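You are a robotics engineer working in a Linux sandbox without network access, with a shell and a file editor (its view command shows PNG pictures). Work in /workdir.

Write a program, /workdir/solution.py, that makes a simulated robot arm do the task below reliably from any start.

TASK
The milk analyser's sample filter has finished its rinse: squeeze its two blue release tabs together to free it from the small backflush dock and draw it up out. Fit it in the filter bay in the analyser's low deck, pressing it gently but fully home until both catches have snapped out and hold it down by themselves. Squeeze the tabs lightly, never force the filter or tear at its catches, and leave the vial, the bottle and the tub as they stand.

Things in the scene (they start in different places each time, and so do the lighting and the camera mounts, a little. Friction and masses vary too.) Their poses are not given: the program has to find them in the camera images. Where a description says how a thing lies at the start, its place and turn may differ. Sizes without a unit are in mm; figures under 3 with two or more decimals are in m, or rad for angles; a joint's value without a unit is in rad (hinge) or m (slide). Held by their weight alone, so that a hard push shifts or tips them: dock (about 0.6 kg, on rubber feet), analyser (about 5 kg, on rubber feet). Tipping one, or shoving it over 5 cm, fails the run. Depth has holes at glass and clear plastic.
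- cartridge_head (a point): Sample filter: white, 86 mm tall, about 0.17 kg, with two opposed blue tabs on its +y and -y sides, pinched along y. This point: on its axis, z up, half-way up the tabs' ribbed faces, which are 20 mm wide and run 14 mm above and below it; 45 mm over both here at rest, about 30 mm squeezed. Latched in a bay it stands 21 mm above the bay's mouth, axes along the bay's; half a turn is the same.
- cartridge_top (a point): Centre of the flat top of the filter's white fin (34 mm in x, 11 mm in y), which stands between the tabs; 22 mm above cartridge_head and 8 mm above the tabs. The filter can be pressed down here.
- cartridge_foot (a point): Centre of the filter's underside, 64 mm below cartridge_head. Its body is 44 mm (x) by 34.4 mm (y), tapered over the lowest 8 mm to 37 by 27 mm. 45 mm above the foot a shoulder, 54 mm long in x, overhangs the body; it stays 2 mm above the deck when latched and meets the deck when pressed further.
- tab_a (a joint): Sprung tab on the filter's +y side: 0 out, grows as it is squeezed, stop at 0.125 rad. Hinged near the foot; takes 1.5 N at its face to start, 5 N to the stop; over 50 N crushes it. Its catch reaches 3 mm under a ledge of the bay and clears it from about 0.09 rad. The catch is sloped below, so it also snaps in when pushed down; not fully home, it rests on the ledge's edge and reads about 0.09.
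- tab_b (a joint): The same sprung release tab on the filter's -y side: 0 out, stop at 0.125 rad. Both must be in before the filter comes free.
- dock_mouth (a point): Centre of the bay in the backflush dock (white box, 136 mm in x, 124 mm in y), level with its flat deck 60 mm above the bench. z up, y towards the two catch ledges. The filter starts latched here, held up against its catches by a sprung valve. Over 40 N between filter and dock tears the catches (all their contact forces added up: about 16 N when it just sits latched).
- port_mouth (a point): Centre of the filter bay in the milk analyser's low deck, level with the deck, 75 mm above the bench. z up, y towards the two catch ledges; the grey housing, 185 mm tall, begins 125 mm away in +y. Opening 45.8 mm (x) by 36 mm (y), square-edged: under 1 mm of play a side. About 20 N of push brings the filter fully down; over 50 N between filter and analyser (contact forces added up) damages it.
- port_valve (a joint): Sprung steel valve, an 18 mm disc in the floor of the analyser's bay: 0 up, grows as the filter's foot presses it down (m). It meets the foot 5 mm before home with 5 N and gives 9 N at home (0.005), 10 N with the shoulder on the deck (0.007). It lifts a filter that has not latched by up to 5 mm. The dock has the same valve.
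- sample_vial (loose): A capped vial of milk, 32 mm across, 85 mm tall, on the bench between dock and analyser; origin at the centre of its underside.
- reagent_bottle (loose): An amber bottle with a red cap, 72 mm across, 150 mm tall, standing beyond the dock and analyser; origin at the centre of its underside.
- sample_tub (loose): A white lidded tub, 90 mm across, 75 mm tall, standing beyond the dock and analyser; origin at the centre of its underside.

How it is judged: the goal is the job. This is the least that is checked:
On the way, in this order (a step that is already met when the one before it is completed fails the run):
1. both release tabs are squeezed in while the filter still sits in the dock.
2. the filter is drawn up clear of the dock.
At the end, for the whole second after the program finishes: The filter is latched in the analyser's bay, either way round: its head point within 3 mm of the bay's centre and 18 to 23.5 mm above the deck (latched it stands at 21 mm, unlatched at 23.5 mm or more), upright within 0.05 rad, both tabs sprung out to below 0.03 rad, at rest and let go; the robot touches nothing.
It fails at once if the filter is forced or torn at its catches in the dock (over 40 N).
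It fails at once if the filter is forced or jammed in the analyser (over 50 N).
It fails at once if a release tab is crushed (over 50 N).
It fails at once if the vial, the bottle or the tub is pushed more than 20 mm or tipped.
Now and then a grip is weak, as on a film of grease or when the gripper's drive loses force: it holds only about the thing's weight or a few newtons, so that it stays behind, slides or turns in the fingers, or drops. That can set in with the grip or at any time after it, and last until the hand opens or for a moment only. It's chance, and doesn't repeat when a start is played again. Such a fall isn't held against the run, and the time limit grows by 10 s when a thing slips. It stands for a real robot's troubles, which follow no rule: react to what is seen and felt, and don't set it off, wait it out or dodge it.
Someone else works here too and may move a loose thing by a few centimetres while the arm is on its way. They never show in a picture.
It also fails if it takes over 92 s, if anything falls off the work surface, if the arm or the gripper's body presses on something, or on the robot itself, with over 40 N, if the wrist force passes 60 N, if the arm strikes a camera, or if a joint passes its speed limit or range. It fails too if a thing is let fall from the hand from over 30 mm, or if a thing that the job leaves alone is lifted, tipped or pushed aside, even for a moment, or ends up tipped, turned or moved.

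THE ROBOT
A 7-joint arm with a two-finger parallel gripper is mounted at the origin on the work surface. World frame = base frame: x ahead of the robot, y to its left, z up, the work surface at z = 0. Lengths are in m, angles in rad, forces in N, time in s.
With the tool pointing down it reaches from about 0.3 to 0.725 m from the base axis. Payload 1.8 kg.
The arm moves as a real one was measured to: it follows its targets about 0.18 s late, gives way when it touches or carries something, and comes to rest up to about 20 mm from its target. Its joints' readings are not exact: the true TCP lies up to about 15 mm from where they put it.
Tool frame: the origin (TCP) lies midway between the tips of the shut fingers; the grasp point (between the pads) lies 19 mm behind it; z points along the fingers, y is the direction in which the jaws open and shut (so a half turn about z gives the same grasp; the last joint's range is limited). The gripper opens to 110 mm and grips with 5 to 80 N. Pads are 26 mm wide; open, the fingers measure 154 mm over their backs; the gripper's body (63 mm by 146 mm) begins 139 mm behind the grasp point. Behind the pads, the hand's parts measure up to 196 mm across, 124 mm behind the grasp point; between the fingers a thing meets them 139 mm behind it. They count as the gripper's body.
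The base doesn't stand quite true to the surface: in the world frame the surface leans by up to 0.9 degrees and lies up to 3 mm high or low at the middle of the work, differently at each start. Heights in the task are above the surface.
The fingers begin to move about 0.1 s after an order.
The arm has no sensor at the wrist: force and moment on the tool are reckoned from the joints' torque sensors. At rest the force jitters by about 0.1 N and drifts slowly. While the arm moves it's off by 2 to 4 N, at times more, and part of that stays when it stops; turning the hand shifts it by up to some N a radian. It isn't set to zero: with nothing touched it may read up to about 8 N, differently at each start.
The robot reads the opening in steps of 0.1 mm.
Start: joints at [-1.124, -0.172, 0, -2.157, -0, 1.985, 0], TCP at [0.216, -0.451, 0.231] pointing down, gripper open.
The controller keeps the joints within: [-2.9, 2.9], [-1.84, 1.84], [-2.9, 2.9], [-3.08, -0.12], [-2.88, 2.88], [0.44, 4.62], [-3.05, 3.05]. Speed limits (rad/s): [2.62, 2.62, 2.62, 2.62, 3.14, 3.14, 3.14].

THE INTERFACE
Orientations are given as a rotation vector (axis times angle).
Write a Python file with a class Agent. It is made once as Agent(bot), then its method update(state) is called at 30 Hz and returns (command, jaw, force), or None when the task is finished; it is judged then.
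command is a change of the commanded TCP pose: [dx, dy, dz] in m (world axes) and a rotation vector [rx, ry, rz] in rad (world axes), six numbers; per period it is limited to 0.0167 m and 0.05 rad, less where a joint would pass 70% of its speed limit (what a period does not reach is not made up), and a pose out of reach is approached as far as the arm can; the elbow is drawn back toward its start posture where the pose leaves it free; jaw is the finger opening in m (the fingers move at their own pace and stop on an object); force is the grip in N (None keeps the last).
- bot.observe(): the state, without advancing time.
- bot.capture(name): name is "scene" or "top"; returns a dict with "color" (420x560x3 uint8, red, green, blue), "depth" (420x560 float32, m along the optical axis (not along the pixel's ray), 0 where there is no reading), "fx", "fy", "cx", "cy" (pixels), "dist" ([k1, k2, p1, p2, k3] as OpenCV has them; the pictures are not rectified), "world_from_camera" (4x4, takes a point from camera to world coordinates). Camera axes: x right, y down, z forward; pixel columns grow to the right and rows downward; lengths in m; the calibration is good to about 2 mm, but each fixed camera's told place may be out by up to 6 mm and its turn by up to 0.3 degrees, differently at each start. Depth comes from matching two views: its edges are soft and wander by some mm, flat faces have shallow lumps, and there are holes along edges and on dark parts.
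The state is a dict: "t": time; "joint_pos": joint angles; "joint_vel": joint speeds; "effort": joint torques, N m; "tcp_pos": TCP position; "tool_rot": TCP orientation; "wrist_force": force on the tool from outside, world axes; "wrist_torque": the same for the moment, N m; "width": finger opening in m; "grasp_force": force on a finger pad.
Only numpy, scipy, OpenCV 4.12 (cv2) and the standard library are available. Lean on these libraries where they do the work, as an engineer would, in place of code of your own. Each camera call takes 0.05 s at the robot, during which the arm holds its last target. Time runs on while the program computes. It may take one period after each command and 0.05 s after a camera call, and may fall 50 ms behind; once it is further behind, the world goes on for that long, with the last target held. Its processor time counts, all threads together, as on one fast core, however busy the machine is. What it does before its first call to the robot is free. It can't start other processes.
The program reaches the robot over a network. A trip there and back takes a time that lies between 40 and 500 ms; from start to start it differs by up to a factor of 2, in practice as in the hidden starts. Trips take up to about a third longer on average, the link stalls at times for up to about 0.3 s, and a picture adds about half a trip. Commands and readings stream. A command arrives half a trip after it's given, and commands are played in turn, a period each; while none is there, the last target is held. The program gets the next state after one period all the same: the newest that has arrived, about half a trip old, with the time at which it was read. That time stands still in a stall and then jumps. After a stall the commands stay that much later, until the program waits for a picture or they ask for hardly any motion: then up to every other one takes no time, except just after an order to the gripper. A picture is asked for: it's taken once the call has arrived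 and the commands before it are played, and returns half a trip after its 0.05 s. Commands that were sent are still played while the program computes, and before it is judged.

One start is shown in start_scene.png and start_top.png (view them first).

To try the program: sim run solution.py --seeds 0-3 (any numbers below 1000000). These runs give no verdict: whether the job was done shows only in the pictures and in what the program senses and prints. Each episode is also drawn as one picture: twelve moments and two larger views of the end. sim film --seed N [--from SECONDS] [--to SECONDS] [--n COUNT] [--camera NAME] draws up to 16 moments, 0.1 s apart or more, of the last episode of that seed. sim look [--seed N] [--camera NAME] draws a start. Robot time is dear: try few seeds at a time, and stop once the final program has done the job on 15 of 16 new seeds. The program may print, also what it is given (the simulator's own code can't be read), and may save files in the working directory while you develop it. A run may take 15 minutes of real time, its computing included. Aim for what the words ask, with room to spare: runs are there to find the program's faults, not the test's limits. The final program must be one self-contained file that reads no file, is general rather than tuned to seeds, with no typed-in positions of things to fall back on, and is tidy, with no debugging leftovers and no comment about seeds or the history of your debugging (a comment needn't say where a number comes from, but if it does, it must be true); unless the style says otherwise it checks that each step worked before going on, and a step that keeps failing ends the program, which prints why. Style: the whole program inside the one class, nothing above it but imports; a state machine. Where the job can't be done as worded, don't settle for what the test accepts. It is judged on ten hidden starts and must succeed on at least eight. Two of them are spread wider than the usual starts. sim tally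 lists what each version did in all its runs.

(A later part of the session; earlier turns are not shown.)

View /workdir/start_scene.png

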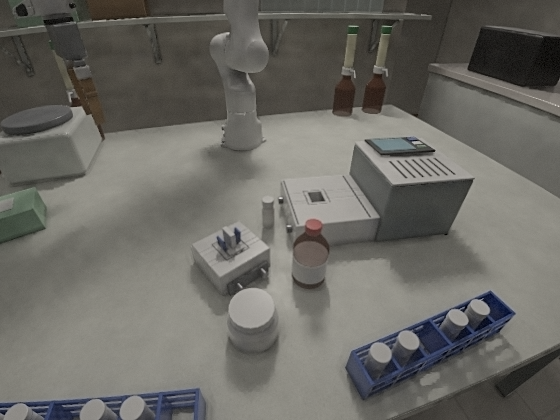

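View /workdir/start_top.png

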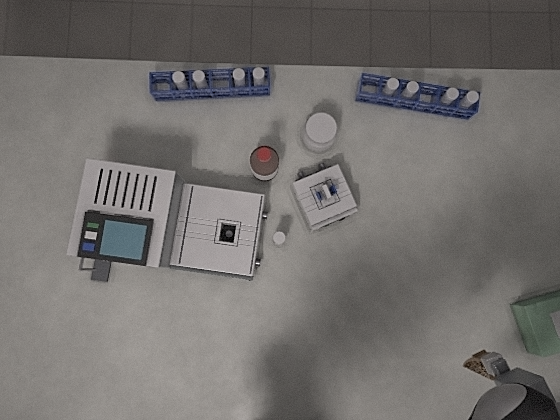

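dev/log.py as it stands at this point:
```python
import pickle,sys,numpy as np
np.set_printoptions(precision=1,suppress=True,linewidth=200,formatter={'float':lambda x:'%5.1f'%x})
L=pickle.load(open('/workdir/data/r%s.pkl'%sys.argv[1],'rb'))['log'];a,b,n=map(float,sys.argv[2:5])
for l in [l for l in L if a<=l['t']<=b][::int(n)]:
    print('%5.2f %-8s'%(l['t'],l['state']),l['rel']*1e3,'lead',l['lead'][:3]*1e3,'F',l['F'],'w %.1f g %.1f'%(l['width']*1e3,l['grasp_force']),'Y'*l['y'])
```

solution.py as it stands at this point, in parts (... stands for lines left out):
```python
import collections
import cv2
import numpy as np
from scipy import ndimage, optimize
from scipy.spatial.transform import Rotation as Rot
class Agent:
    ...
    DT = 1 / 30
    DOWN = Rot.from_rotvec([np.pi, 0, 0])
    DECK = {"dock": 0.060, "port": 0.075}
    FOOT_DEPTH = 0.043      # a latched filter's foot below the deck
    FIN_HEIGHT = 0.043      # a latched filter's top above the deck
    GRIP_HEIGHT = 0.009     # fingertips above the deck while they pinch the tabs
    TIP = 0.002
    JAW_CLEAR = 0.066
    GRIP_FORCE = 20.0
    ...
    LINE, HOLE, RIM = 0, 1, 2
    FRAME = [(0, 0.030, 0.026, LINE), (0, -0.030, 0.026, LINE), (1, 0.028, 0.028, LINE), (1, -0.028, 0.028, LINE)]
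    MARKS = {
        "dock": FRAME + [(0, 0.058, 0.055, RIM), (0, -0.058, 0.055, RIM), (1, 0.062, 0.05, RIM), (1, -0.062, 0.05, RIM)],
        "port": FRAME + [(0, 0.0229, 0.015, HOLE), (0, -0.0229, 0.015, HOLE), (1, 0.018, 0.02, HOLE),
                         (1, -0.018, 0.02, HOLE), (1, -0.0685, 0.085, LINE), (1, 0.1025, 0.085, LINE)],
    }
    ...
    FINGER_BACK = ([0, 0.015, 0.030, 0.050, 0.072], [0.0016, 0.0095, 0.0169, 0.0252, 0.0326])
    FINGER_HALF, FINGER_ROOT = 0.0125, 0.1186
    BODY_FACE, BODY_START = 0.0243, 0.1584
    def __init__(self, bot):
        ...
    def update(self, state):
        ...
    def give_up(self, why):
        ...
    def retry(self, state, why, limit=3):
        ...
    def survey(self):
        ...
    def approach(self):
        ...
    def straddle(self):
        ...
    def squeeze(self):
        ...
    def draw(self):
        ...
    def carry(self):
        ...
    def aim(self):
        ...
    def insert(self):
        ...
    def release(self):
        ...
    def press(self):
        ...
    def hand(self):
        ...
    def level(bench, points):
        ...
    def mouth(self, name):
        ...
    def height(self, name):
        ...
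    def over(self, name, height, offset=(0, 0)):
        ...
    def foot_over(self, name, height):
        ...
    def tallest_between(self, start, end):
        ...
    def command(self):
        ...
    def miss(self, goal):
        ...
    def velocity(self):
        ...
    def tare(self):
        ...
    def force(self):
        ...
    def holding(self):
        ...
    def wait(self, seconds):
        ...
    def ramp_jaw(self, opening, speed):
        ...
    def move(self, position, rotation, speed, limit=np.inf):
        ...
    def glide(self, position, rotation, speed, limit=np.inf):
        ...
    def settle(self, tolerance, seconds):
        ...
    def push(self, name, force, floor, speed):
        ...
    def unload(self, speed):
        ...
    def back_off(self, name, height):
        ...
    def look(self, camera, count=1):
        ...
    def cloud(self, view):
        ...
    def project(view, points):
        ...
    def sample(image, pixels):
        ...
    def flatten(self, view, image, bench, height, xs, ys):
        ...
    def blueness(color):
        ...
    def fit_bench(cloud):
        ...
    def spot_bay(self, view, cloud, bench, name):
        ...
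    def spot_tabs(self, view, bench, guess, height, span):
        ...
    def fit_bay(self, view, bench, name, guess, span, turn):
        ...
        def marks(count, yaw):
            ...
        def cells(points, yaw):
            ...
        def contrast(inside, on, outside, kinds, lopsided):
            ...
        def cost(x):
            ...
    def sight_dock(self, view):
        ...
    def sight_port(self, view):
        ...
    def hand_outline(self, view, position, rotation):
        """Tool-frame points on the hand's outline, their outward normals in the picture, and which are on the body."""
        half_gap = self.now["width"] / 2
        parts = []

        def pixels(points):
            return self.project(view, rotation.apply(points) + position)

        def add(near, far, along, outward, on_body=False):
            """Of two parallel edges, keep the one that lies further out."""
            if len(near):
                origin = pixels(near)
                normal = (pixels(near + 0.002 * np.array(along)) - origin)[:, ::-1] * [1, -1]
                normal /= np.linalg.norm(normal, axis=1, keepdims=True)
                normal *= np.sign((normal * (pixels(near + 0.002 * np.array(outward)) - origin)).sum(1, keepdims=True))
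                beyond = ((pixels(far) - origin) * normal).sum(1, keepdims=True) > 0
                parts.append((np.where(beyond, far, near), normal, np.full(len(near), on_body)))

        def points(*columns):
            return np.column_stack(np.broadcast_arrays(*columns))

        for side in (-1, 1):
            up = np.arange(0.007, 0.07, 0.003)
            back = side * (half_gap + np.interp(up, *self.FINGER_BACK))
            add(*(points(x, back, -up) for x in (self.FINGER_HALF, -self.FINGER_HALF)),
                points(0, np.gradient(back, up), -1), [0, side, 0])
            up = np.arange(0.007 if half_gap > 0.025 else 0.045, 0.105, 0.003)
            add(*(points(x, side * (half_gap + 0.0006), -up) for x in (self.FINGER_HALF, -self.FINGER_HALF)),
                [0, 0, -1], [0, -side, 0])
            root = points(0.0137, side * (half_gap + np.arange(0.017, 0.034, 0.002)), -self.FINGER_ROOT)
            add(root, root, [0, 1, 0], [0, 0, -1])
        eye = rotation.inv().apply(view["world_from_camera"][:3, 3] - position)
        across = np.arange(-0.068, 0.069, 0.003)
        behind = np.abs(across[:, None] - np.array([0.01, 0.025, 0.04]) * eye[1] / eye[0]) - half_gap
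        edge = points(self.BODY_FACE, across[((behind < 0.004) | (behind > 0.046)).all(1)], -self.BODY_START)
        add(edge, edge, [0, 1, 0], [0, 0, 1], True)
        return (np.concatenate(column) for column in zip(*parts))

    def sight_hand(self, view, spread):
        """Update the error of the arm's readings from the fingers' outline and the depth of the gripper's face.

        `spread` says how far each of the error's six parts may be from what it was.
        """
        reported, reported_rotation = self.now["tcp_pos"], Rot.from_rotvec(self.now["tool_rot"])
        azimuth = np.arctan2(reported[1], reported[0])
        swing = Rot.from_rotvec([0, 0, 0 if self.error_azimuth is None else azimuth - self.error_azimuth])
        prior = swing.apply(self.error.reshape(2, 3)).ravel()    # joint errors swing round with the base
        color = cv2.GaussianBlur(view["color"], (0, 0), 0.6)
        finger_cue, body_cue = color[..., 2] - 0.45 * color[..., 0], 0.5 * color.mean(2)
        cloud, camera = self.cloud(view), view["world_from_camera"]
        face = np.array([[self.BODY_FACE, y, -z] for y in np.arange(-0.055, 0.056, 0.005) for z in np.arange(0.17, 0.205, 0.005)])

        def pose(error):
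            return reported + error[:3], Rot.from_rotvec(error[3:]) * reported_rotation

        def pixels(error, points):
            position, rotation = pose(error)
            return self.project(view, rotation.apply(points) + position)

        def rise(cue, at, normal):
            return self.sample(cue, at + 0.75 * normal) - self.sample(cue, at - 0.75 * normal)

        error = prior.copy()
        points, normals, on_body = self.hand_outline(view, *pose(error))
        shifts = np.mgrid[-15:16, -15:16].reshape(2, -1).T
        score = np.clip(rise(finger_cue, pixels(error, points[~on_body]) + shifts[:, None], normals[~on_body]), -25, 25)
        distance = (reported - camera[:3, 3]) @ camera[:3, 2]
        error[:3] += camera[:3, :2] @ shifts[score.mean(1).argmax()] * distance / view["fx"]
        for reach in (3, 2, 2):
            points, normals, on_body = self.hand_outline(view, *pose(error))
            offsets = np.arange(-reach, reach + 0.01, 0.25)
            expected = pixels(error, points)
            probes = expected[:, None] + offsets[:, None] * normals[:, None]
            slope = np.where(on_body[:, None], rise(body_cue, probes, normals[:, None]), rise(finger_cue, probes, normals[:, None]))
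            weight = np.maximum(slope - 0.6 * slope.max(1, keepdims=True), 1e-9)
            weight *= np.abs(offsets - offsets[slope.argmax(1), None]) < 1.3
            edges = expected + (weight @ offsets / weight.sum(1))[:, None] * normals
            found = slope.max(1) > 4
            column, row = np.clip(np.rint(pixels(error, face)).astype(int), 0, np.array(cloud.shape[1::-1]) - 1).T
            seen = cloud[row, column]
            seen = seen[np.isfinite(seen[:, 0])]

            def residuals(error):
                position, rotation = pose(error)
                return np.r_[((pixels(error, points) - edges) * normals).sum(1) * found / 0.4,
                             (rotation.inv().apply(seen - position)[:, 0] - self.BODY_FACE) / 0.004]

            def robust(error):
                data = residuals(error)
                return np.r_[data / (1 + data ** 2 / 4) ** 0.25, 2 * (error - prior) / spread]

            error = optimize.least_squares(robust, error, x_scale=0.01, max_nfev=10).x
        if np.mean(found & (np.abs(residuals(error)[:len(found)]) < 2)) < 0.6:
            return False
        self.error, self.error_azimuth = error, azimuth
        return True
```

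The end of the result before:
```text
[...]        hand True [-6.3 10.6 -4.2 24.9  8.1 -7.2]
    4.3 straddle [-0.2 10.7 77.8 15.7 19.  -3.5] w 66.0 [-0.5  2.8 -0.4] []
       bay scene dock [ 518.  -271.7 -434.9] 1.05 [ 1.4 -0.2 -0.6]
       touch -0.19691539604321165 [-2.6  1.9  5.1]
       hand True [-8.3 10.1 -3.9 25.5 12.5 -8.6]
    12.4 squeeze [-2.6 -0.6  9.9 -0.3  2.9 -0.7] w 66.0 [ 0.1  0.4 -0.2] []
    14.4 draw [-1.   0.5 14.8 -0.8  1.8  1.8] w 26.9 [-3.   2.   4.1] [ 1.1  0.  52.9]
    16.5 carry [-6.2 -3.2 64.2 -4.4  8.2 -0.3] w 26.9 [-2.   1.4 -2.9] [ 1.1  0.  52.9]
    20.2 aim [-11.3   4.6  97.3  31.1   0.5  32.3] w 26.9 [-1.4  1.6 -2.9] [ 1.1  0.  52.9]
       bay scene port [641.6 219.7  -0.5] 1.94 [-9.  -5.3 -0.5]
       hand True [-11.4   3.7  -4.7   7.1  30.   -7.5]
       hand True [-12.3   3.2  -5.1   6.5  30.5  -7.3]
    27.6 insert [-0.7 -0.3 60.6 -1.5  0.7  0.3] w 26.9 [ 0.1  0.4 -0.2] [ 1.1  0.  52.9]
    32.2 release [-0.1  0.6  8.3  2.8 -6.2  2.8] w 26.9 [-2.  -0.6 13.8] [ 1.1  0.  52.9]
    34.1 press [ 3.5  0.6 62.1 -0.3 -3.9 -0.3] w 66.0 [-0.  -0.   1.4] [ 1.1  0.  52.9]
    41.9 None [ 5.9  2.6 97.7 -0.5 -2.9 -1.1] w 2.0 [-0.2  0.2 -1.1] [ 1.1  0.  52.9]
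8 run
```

```bash
cd /workdir; cat > dev/off.py <<'E'
import pickle,sys,glob,numpy as np,cv2
sys.path.insert(0,'/workdir')
from scipy.spatial.transform import Rotation as Rot
import solution
np.set_printoptions(precision=1,suppress=True,linewidth=200,formatter={'float':lambda x:'%5.1f'%x})
class FB:
    def __init__(s,n): s.n=n
    def observe(s): return s.n
def load(id):
    d=pickle.load(open('/workdir/data/r%s.pkl'%id,'rb'))
    for r in d['views']:
        v=r['view']; v['color']=v['color'].astype(np.float32); v['grey']=v['color'].mean(2)
    return d
def agent(r):
    a=solution.Agent(FB(r['now'])); a.error=r['error'].copy(); a.bay=dict(r['bay']); a.bench=r['bench']; a.foot=r['foot']; a.lean=r['lean']; return a
IDS=[f.split('/r')[-1][:-4] for f in sorted(glob.glob('/workdir/data/r*.pkl'))]
E
cat > dev/a6.py <<'E'
from off import *
ims=[]
for id in IDS:
    d=load(id); L=[l for l in d['log'] if l['state']=='insert' and 20<l['rel'][2]*1e3<35]
    if L:
        rel=np.mean([l['rel'] for l in L],0); f=d['views'][-1]['foot']; print(id,'seated foot',(rel[:3]+Rot.from_rotvec(rel[3:]).apply(f*[1,-1,-1]))[:2]*1e3, np.mean([l['F'] for l in L],0),rel[3:]*1e3)
d=load('1235641'); r=[r for r in d['views'] if r['state']=='aim'][0]; a=agent(r); v=r['view']
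a.error_azimuth=-.28
sw=Rot.from_rotvec([0,0,.75]); a.error=sw.apply(a.error.reshape(2,3)).ravel()
pts,n,b=a.hand_outline(v,*a.hand()); uv=a.project(v,a.hand()[1].apply(pts)+a.hand()[0])
u0=uv.mean(0).astype(int)-[60,60]; Z=8
im=cv2.resize(np.clip(v['color'][u0[1]:u0[1]+130,u0[0]:u0[0]+120,::-1]*1.4,0,255).astype(np.uint8),None,fx=Z,fy=Z,interpolation=cv2.INTER_CUBIC)
for p in uv: cv2.circle(im,tuple(((p-u0+.5)*Z).astype(int)),1,(0,255,0),-1)
cv2.imwrite('pics/v.png',im)
E
python3 dev/a6.py
```

View /workdir/pics/v.png

```text
1230114 seated foot [  0.8   1.8] [ -0.8  -0.2   1.0] [ -2.2   4.3  -1.5]
1232077 seated foot [  0.8   1.5] [ -0.4   1.3   0.7] [ -1.7   3.8  -1.6]
1237023 seated foot [  0.9   0.1] [ -1.5  -1.0   0.1] [ -1.0   6.0   1.6]
1241574 seated foot [  1.5   0.3] [ -1.9  -0.6   0.5] [  0.7   3.9  -4.9]
1242434 seated foot [ -1.3  -0.2] [  1.2   0.4   2.3] [ -2.0 -12.1  -4.6]
1244539 seated foot [  2.6   0.6] [  0.1   1.5  -1.2] [ -1.9   2.3   0.8]
1246130 seated foot [ -0.0   1.6] [ -2.0   1.9  -1.1] [ -1.8  14.0   2.0]
1247095 seated foot [  1.4   0.9] [  1.4   1.0   2.9] [  0.1   1.4  -1.2]
1252198 seated foot [  4.2   1.0] [ -1.3  -1.1   1.3] [  0.5  -0.8   2.6]
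```

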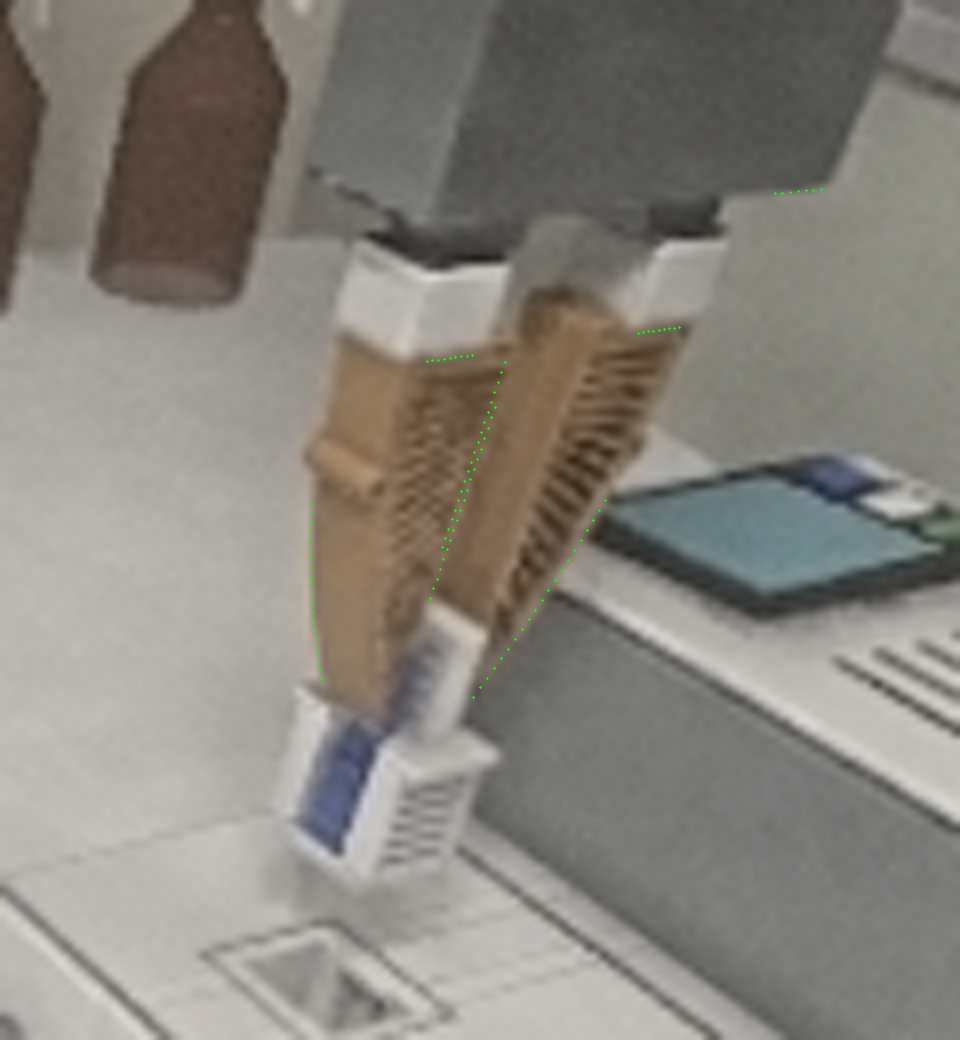

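```bash
cd /workdir; python3 - <<'E'
s=open('solution.py').read()
def rep(a,b):
    global s
    assert a in s,a
    s=s.replace(a,b)
rep('''            add(*(points(x, side * (half_gap + 0.0006), -up) for x in (self.FINGER_HALF, -self.FINGER_HALF)),
                [0, 0, -1], [0, -side, 0])
''','''            if half_gap - self.FINGER_HALF * abs(eye[1] / eye[0]) > 0.004:    # daylight shows between the fingers
                add(*(points(x, side * (half_gap + 0.0006), -up) for x in (self.FINGER_HALF, -self.FINGER_HALF)),
                    [0, 0, -1], [0, -side, 0])
''')
rep('''        eye = rotation.inv().apply(view["world_from_camera"][:3, 3] - position)
''','')
rep('''        parts = []
''','''        eye = rotation.inv().apply(view["world_from_camera"][:3, 3] - position)
        parts = []
''')
rep("< 2)) < 0.6","< 2)) < 0.5")
open('solution.py','w').write(s)
E
cat > dev/drop.py <<'E'
_B=Agent
class Agent(_B):
    def carry(s):
        p,R=s.foot_over('dock',.15); yield from s.move(p,R,.15)
        if s._id%2==0 or True:
            for a in(-1.57,-.8,0):
                yield from s.move(np.array([.66,-.13,.32]),Rot.from_rotvec([0,0,a])*s.DOWN,.25); yield from s.wait(.6); v=s.look('scene',3)
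            s.sight_hand(v,[.006]*3+[.008]*3)
        yield from s.move(np.array([.36,-.2,.24]),s.DOWN,.25)
        yield from s.move(np.array([.36,-.2,.175]),s.DOWN,.15)
        g=s.move(np.array([.36,.02,.175]),s.DOWN,.2)
        for i,_ in enumerate(g):
            if i==14: s.jaw=.04
            yield
        yield from s.move(np.array([.3,-.4,.25]),Rot.from_rotvec([0,0,-.6])*s.DOWN,.3); yield from s.wait(.5)
        s.look('top',3); s.look('scene',3)
E
cat solution.py dev/wrap.py dev/drop.py > dev/run2.py; sim run dev/run2.py --seeds 24-26 | grep "seed\|peaks\|id \|Error"
```

```text
seed 24: ran (35.3 s, 0.53 s of it while the program computed)
  peaks (forces smoothed over 0.04 s; joint_speed as a share of its limit): {'wrist_N': 5.72, 'joint_speed': 0.49}
    id 1231762
seed 25: ran (32.17 s, 0.57 s of it while the program computed)
  peaks (forces smoothed over 0.04 s; joint_speed as a share of its limit): {'wrist_N': 8.38, 'joint_speed': 0.49}
    id 1249004
seed 26: ran (35.73 s, 0.62 s of it while the program computed)
  peaks (forces smoothed over 0.04 s; joint_speed as a share of its limit): {'wrist_N': 7.15, 'joint_speed': 0.51}
    id 1246324
seed 24 drawn, picture: /workdir/pics/film_23_24.png
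seed 25 drawn, picture: /workdir/pics/film_23_25.png
seed 26 drawn, picture: /workdir/pics/film_23_26.png
```

```bash
cd /workdir; cat > dev/a7.py <<'E'
from off import *
rows=[]
for id in('1231762','1249004','1246324'):
    d=load(id); V=[r for r in d['views'] if r['state']=='carry']; row=[]
    for r,ax in zip(V[:3],(1,None,0)):
        a=agent(r); a.error=V[2]['error']; p,R=a.hand(); v=r['view']
        A,Z=np.meshgrid(np.arange(-.04,.04,.0002),np.arange(-.045,.065,.0002))
        eye=R.inv().apply(v['world_from_camera'][:3,3]-p)
        P=np.dstack([A,A*0+np.sign(eye[1])*.0172,Z]) if ax!=0 else np.dstack([A*0+.022,A,Z])
        im=cv2.remap(v['color'],a.project(v,P@R.as_matrix().T+p).astype(np.float32),None,cv2.INTER_CUBIC)
        row.append(np.clip(im[...,::-1]*1.4,0,255).astype(np.uint8)[:550,:400])
    for r in V[3:]:
        v=r['view']; u=a.project(v,np.array([.36,-.1,.02]))
        row.append(cv2.resize(cv2.getRectSubPix(np.clip(v['color'][...,::-1]*1.4,0,255).astype(np.uint8).copy(),(80,110),tuple(map(float,u))),(400,550),interpolation=cv2.INTER_CUBIC))
    rows.append(np.hstack(row))
cv2.imwrite('pics/v.png',np.vstack(rows))
E
python3 dev/a7.py
```

View /workdir/pics/v.png

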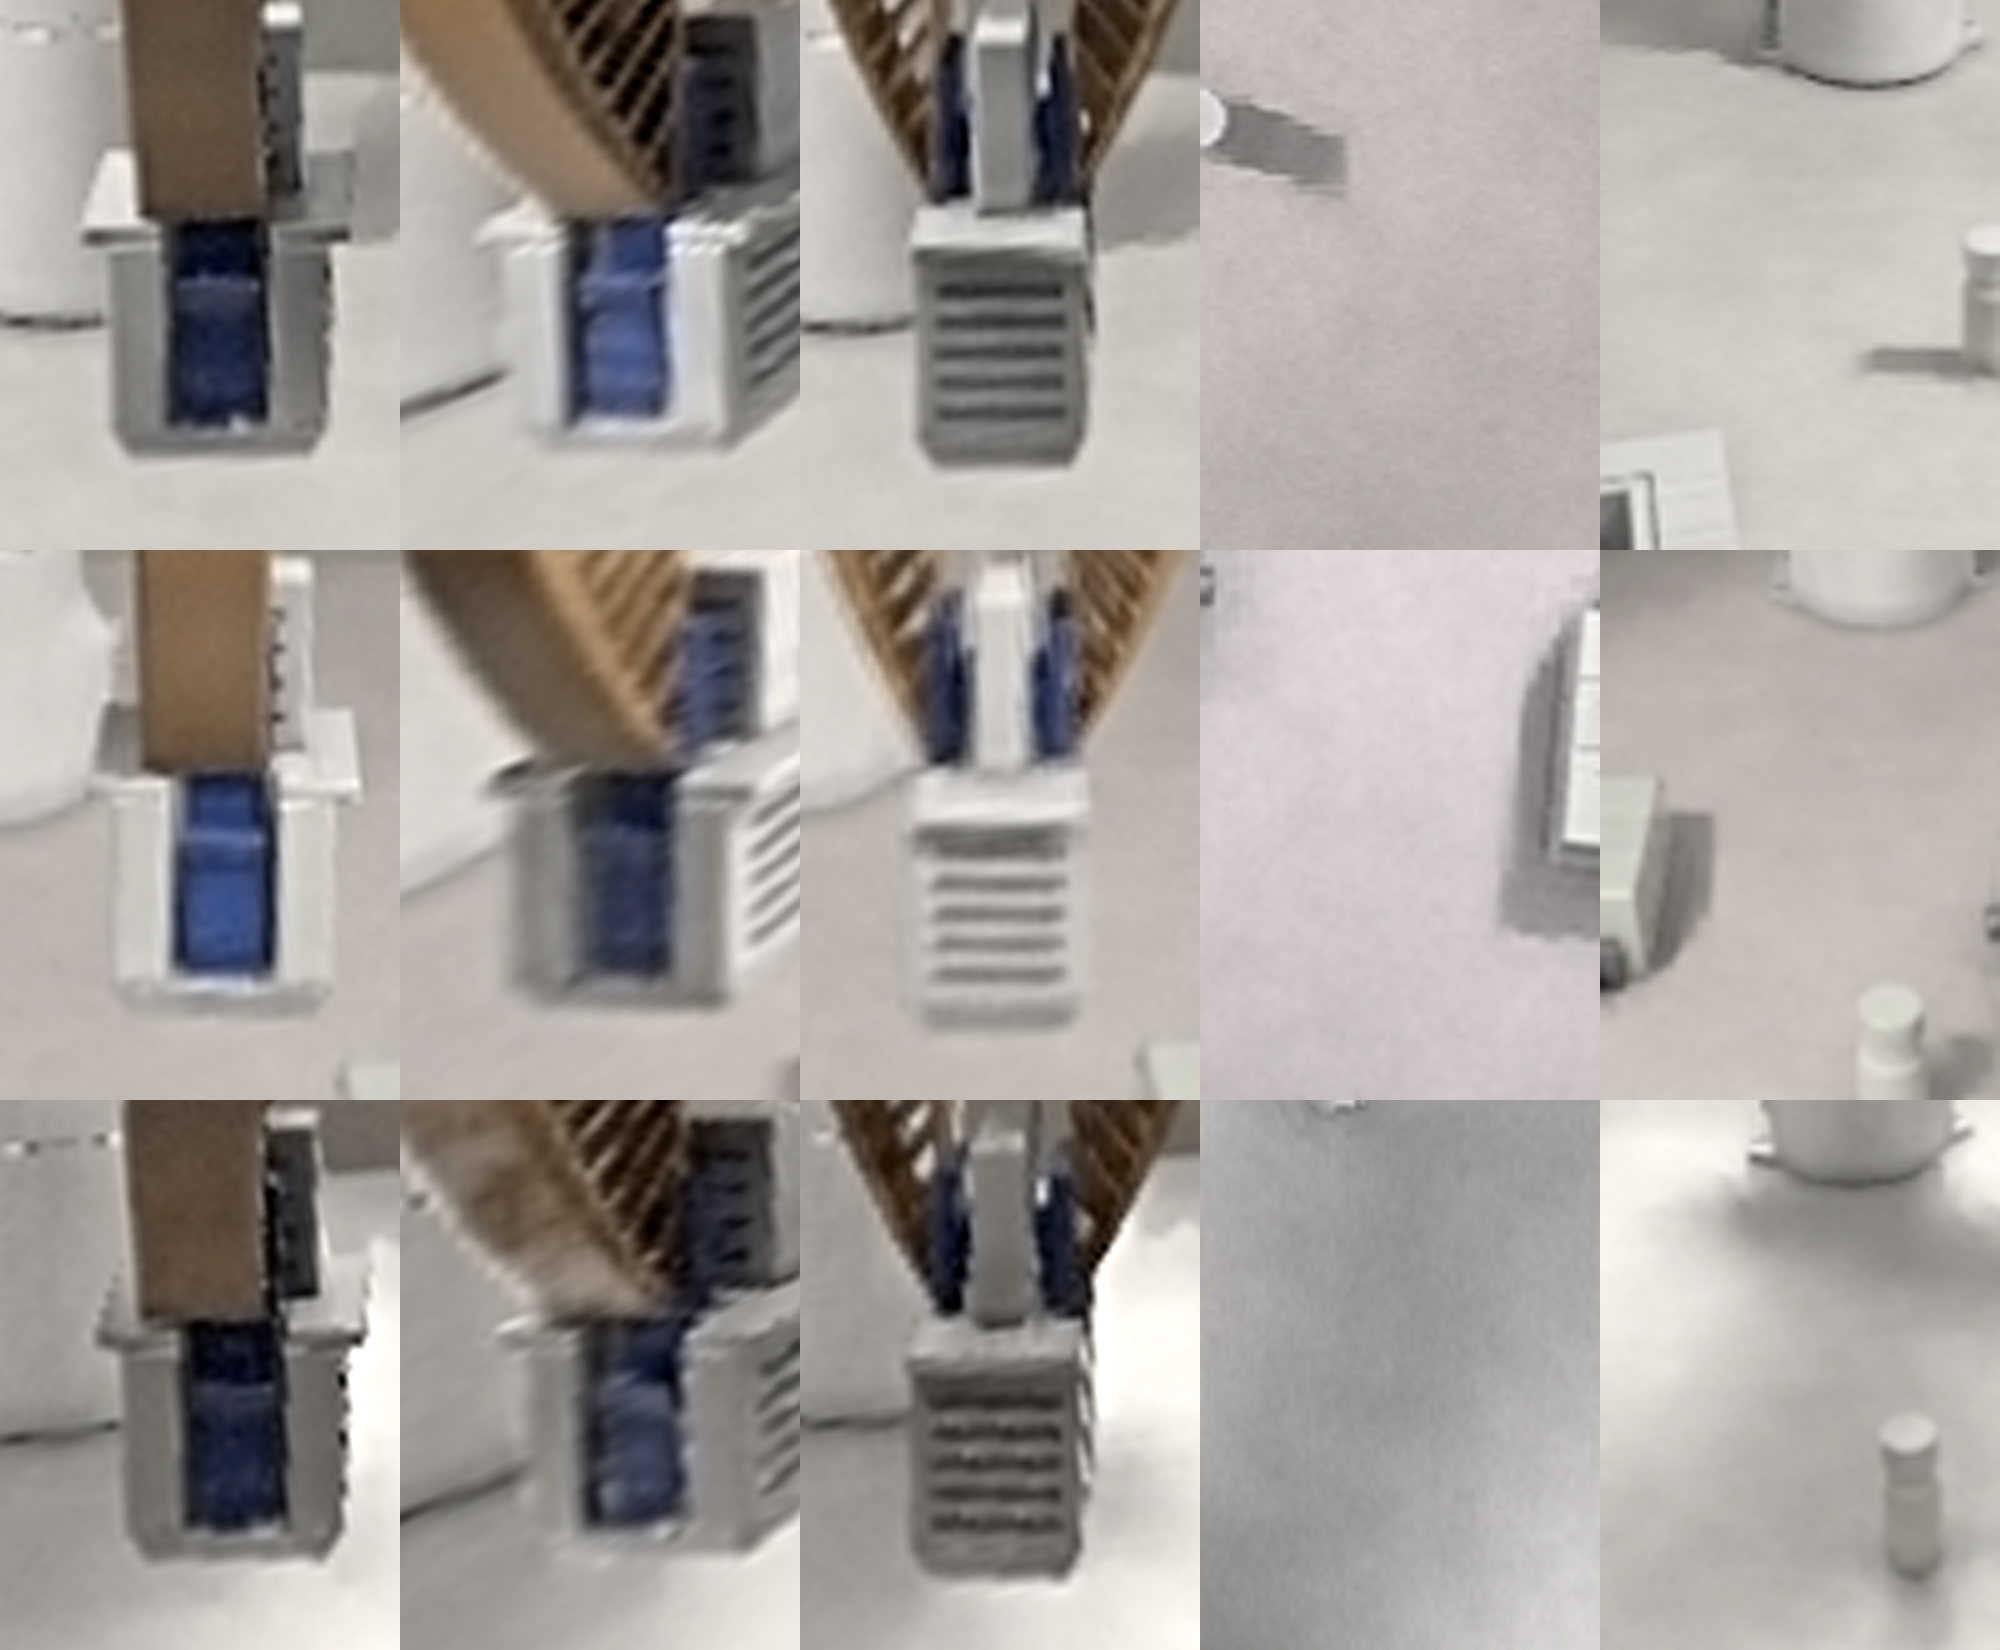

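View /workdir/pics/film_23_24.png

```bash
cd /workdir; for i in 1231762 1249004 1246324; do python3 dev/log.py $i 27 40 25 | tail -5; done; sim tally
```

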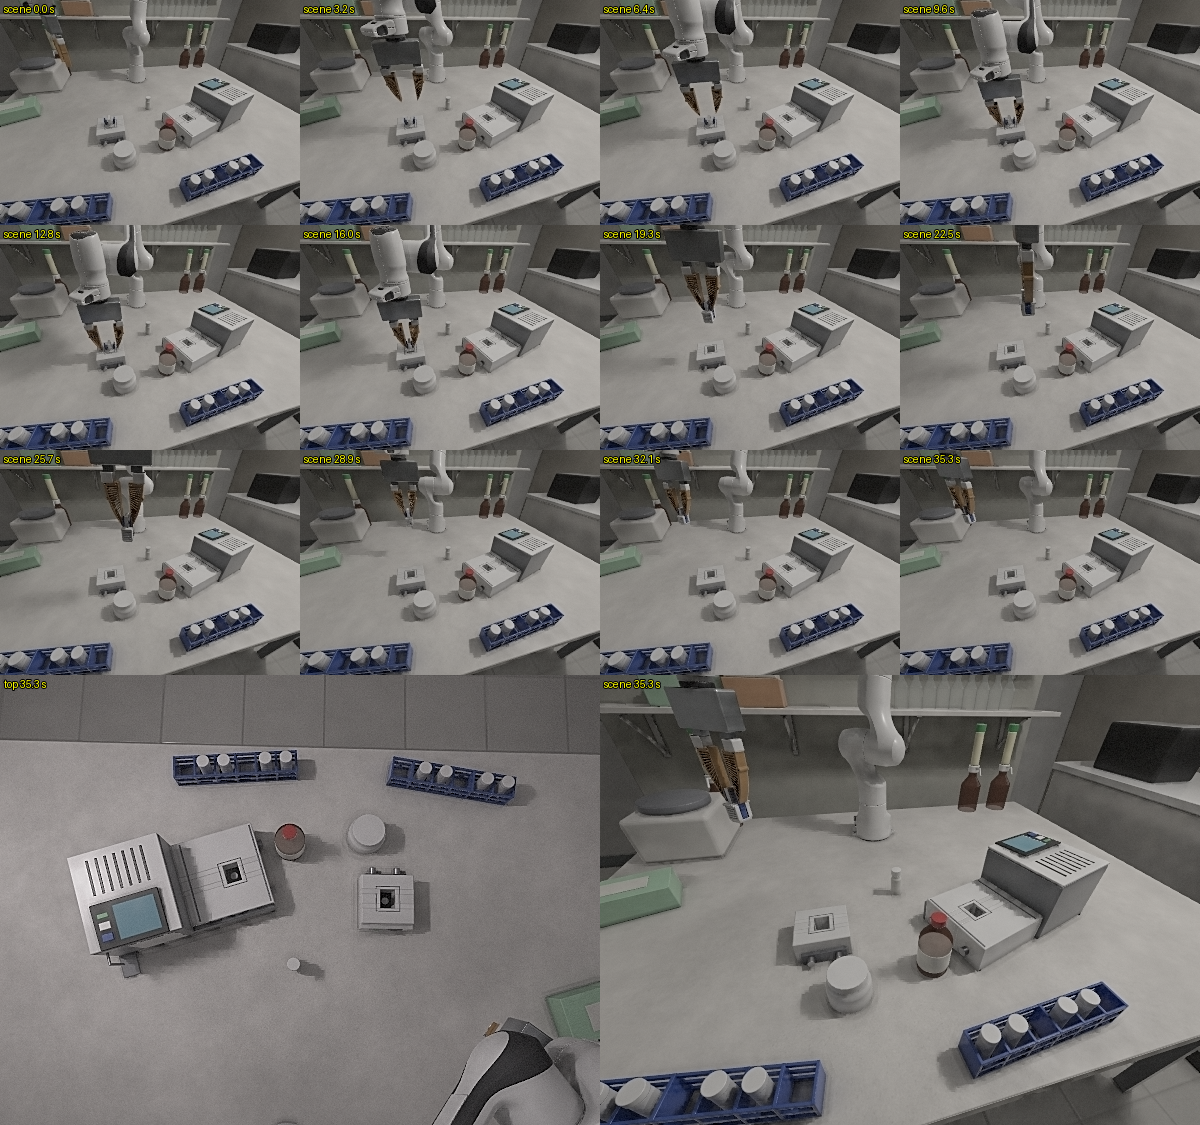

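```text
28.89 carry    [-239.7  26.5 190.8   1.2  27.3 -12.2] lead [ -7.0  -3.3   7.9] F [ -0.1   1.8  -1.3] w 26.9 g 20.1 
29.72 carry    [-246.2  31.9 124.6  -6.8  12.9  -3.7] lead [ -4.7  -3.3   7.9] F [ -1.0   0.9  -2.5] w 26.9 g 20.1 
30.55 carry    [-233.0 200.4 121.6 -27.7  11.3  31.7] lead [ -4.8  -3.3   7.8] F [ -0.4   2.8  -0.8] w 40.0 g 2.3 
31.39 carry    [-248.6 150.3 133.7 -21.3   3.0 -142.3] lead [ -4.9  -3.3   7.7] F [ -1.2   1.8  -2.2] w 40.0 g 2.3 
32.23 carry    [-301.9 -137.9 193.6 -33.3 -26.7 -559.3] lead [ -4.9  -3.3   7.7] F [ -1.5   1.2  -1.7] w 40.0 g 2.3 
27.00 carry    [-49.8  68.9 115.8  -0.2  -3.1 164.3] lead [ -1.8  -3.7   8.8] F [  2.4  -1.2   0.9] w 26.9 g 20.1 
27.83 carry    [-182.4 -76.5 103.4 -15.8 -17.4  78.5] lead [ -2.3  -3.7   8.4] F [  0.8   0.8   0.7] w 40.0 g 2.3 
28.67 carry    [-78.8  76.3 146.9  -0.4 -39.2 -125.2] lead [ -2.3  -3.7   8.4] F [  1.0   1.4   1.2] w 40.0 g 2.3 
29.51 carry    [-86.1 -167.7 187.3 -16.1 -29.6 -462.7] lead [ -0.7  -3.6   8.7] F [  0.2  -1.4   1.2] w 40.0 g 2.3 
29.08 carry    [-95.7 192.7 189.1  16.5  13.7 -206.6] lead [ -5.2  -4.6   6.9] F [ -1.0   0.6  -1.2] w 26.9 g 20.0 
29.75 carry    [-99.4 197.9 124.4   8.4  -3.1 -203.6] lead [ -3.6  -4.6   6.9] F [ -0.9  -0.5  -1.8] w 26.9 g 20.0 
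30.74 carry    [-243.4 -239.5 106.7 -12.6   2.5 -278.6] lead [ -4.1  -4.6   6.9] F [ -1.5   0.8   0.0] w 40.0 g 2.3 
31.57 carry    [-252.8 -233.6 114.8  -7.4  -5.0 -401.5] lead [ -4.1  -4.6   6.9] F [ -0.6   2.4  -0.7] w 40.0 g 2.3 
32.42 carry    [-179.2  67.4 186.6 -15.1 -42.7 -723.2] lead [ -4.1  -4.6   6.9] F [ -2.5  -0.7   0.0] w 40.0 g 2.3 
version 1, dev/grab.py: 6 runs, on seeds 0-5; peak wrist force 0 N, highest fall 0 mm, largest shift of a thing to be left alone 0 mm
version 2, dev/exp1.py: 2 runs, on seeds 13-14; peak wrist force 20 N, highest fall 0 mm, largest shift of a thing to be left alone 0 mm
version 3, dev/exp2.py: 2 runs, on seeds 11-12; peak wrist force 3 N, highest fall 0 mm, largest shift of a thing to be left alone 0 mm
version 4, dev/run.py: 2 runs, on seeds 10-11; peak wrist force 22 N, highest fall 0 mm, largest shift of a thing to be left alone 0 mm
version 5, dev/run.py: 8 runs, on seeds 12-19; peak wrist force 23 N, highest fall 0 mm, largest shift of a thing to be left alone 0 mm
version 6, dev/run2.py: 3 runs, on seeds 24-26; peak wrist force 8 N, highest fall 0 mm, largest shift of a thing to be left alone 0 mm
The program as it stands hasn't run.
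```

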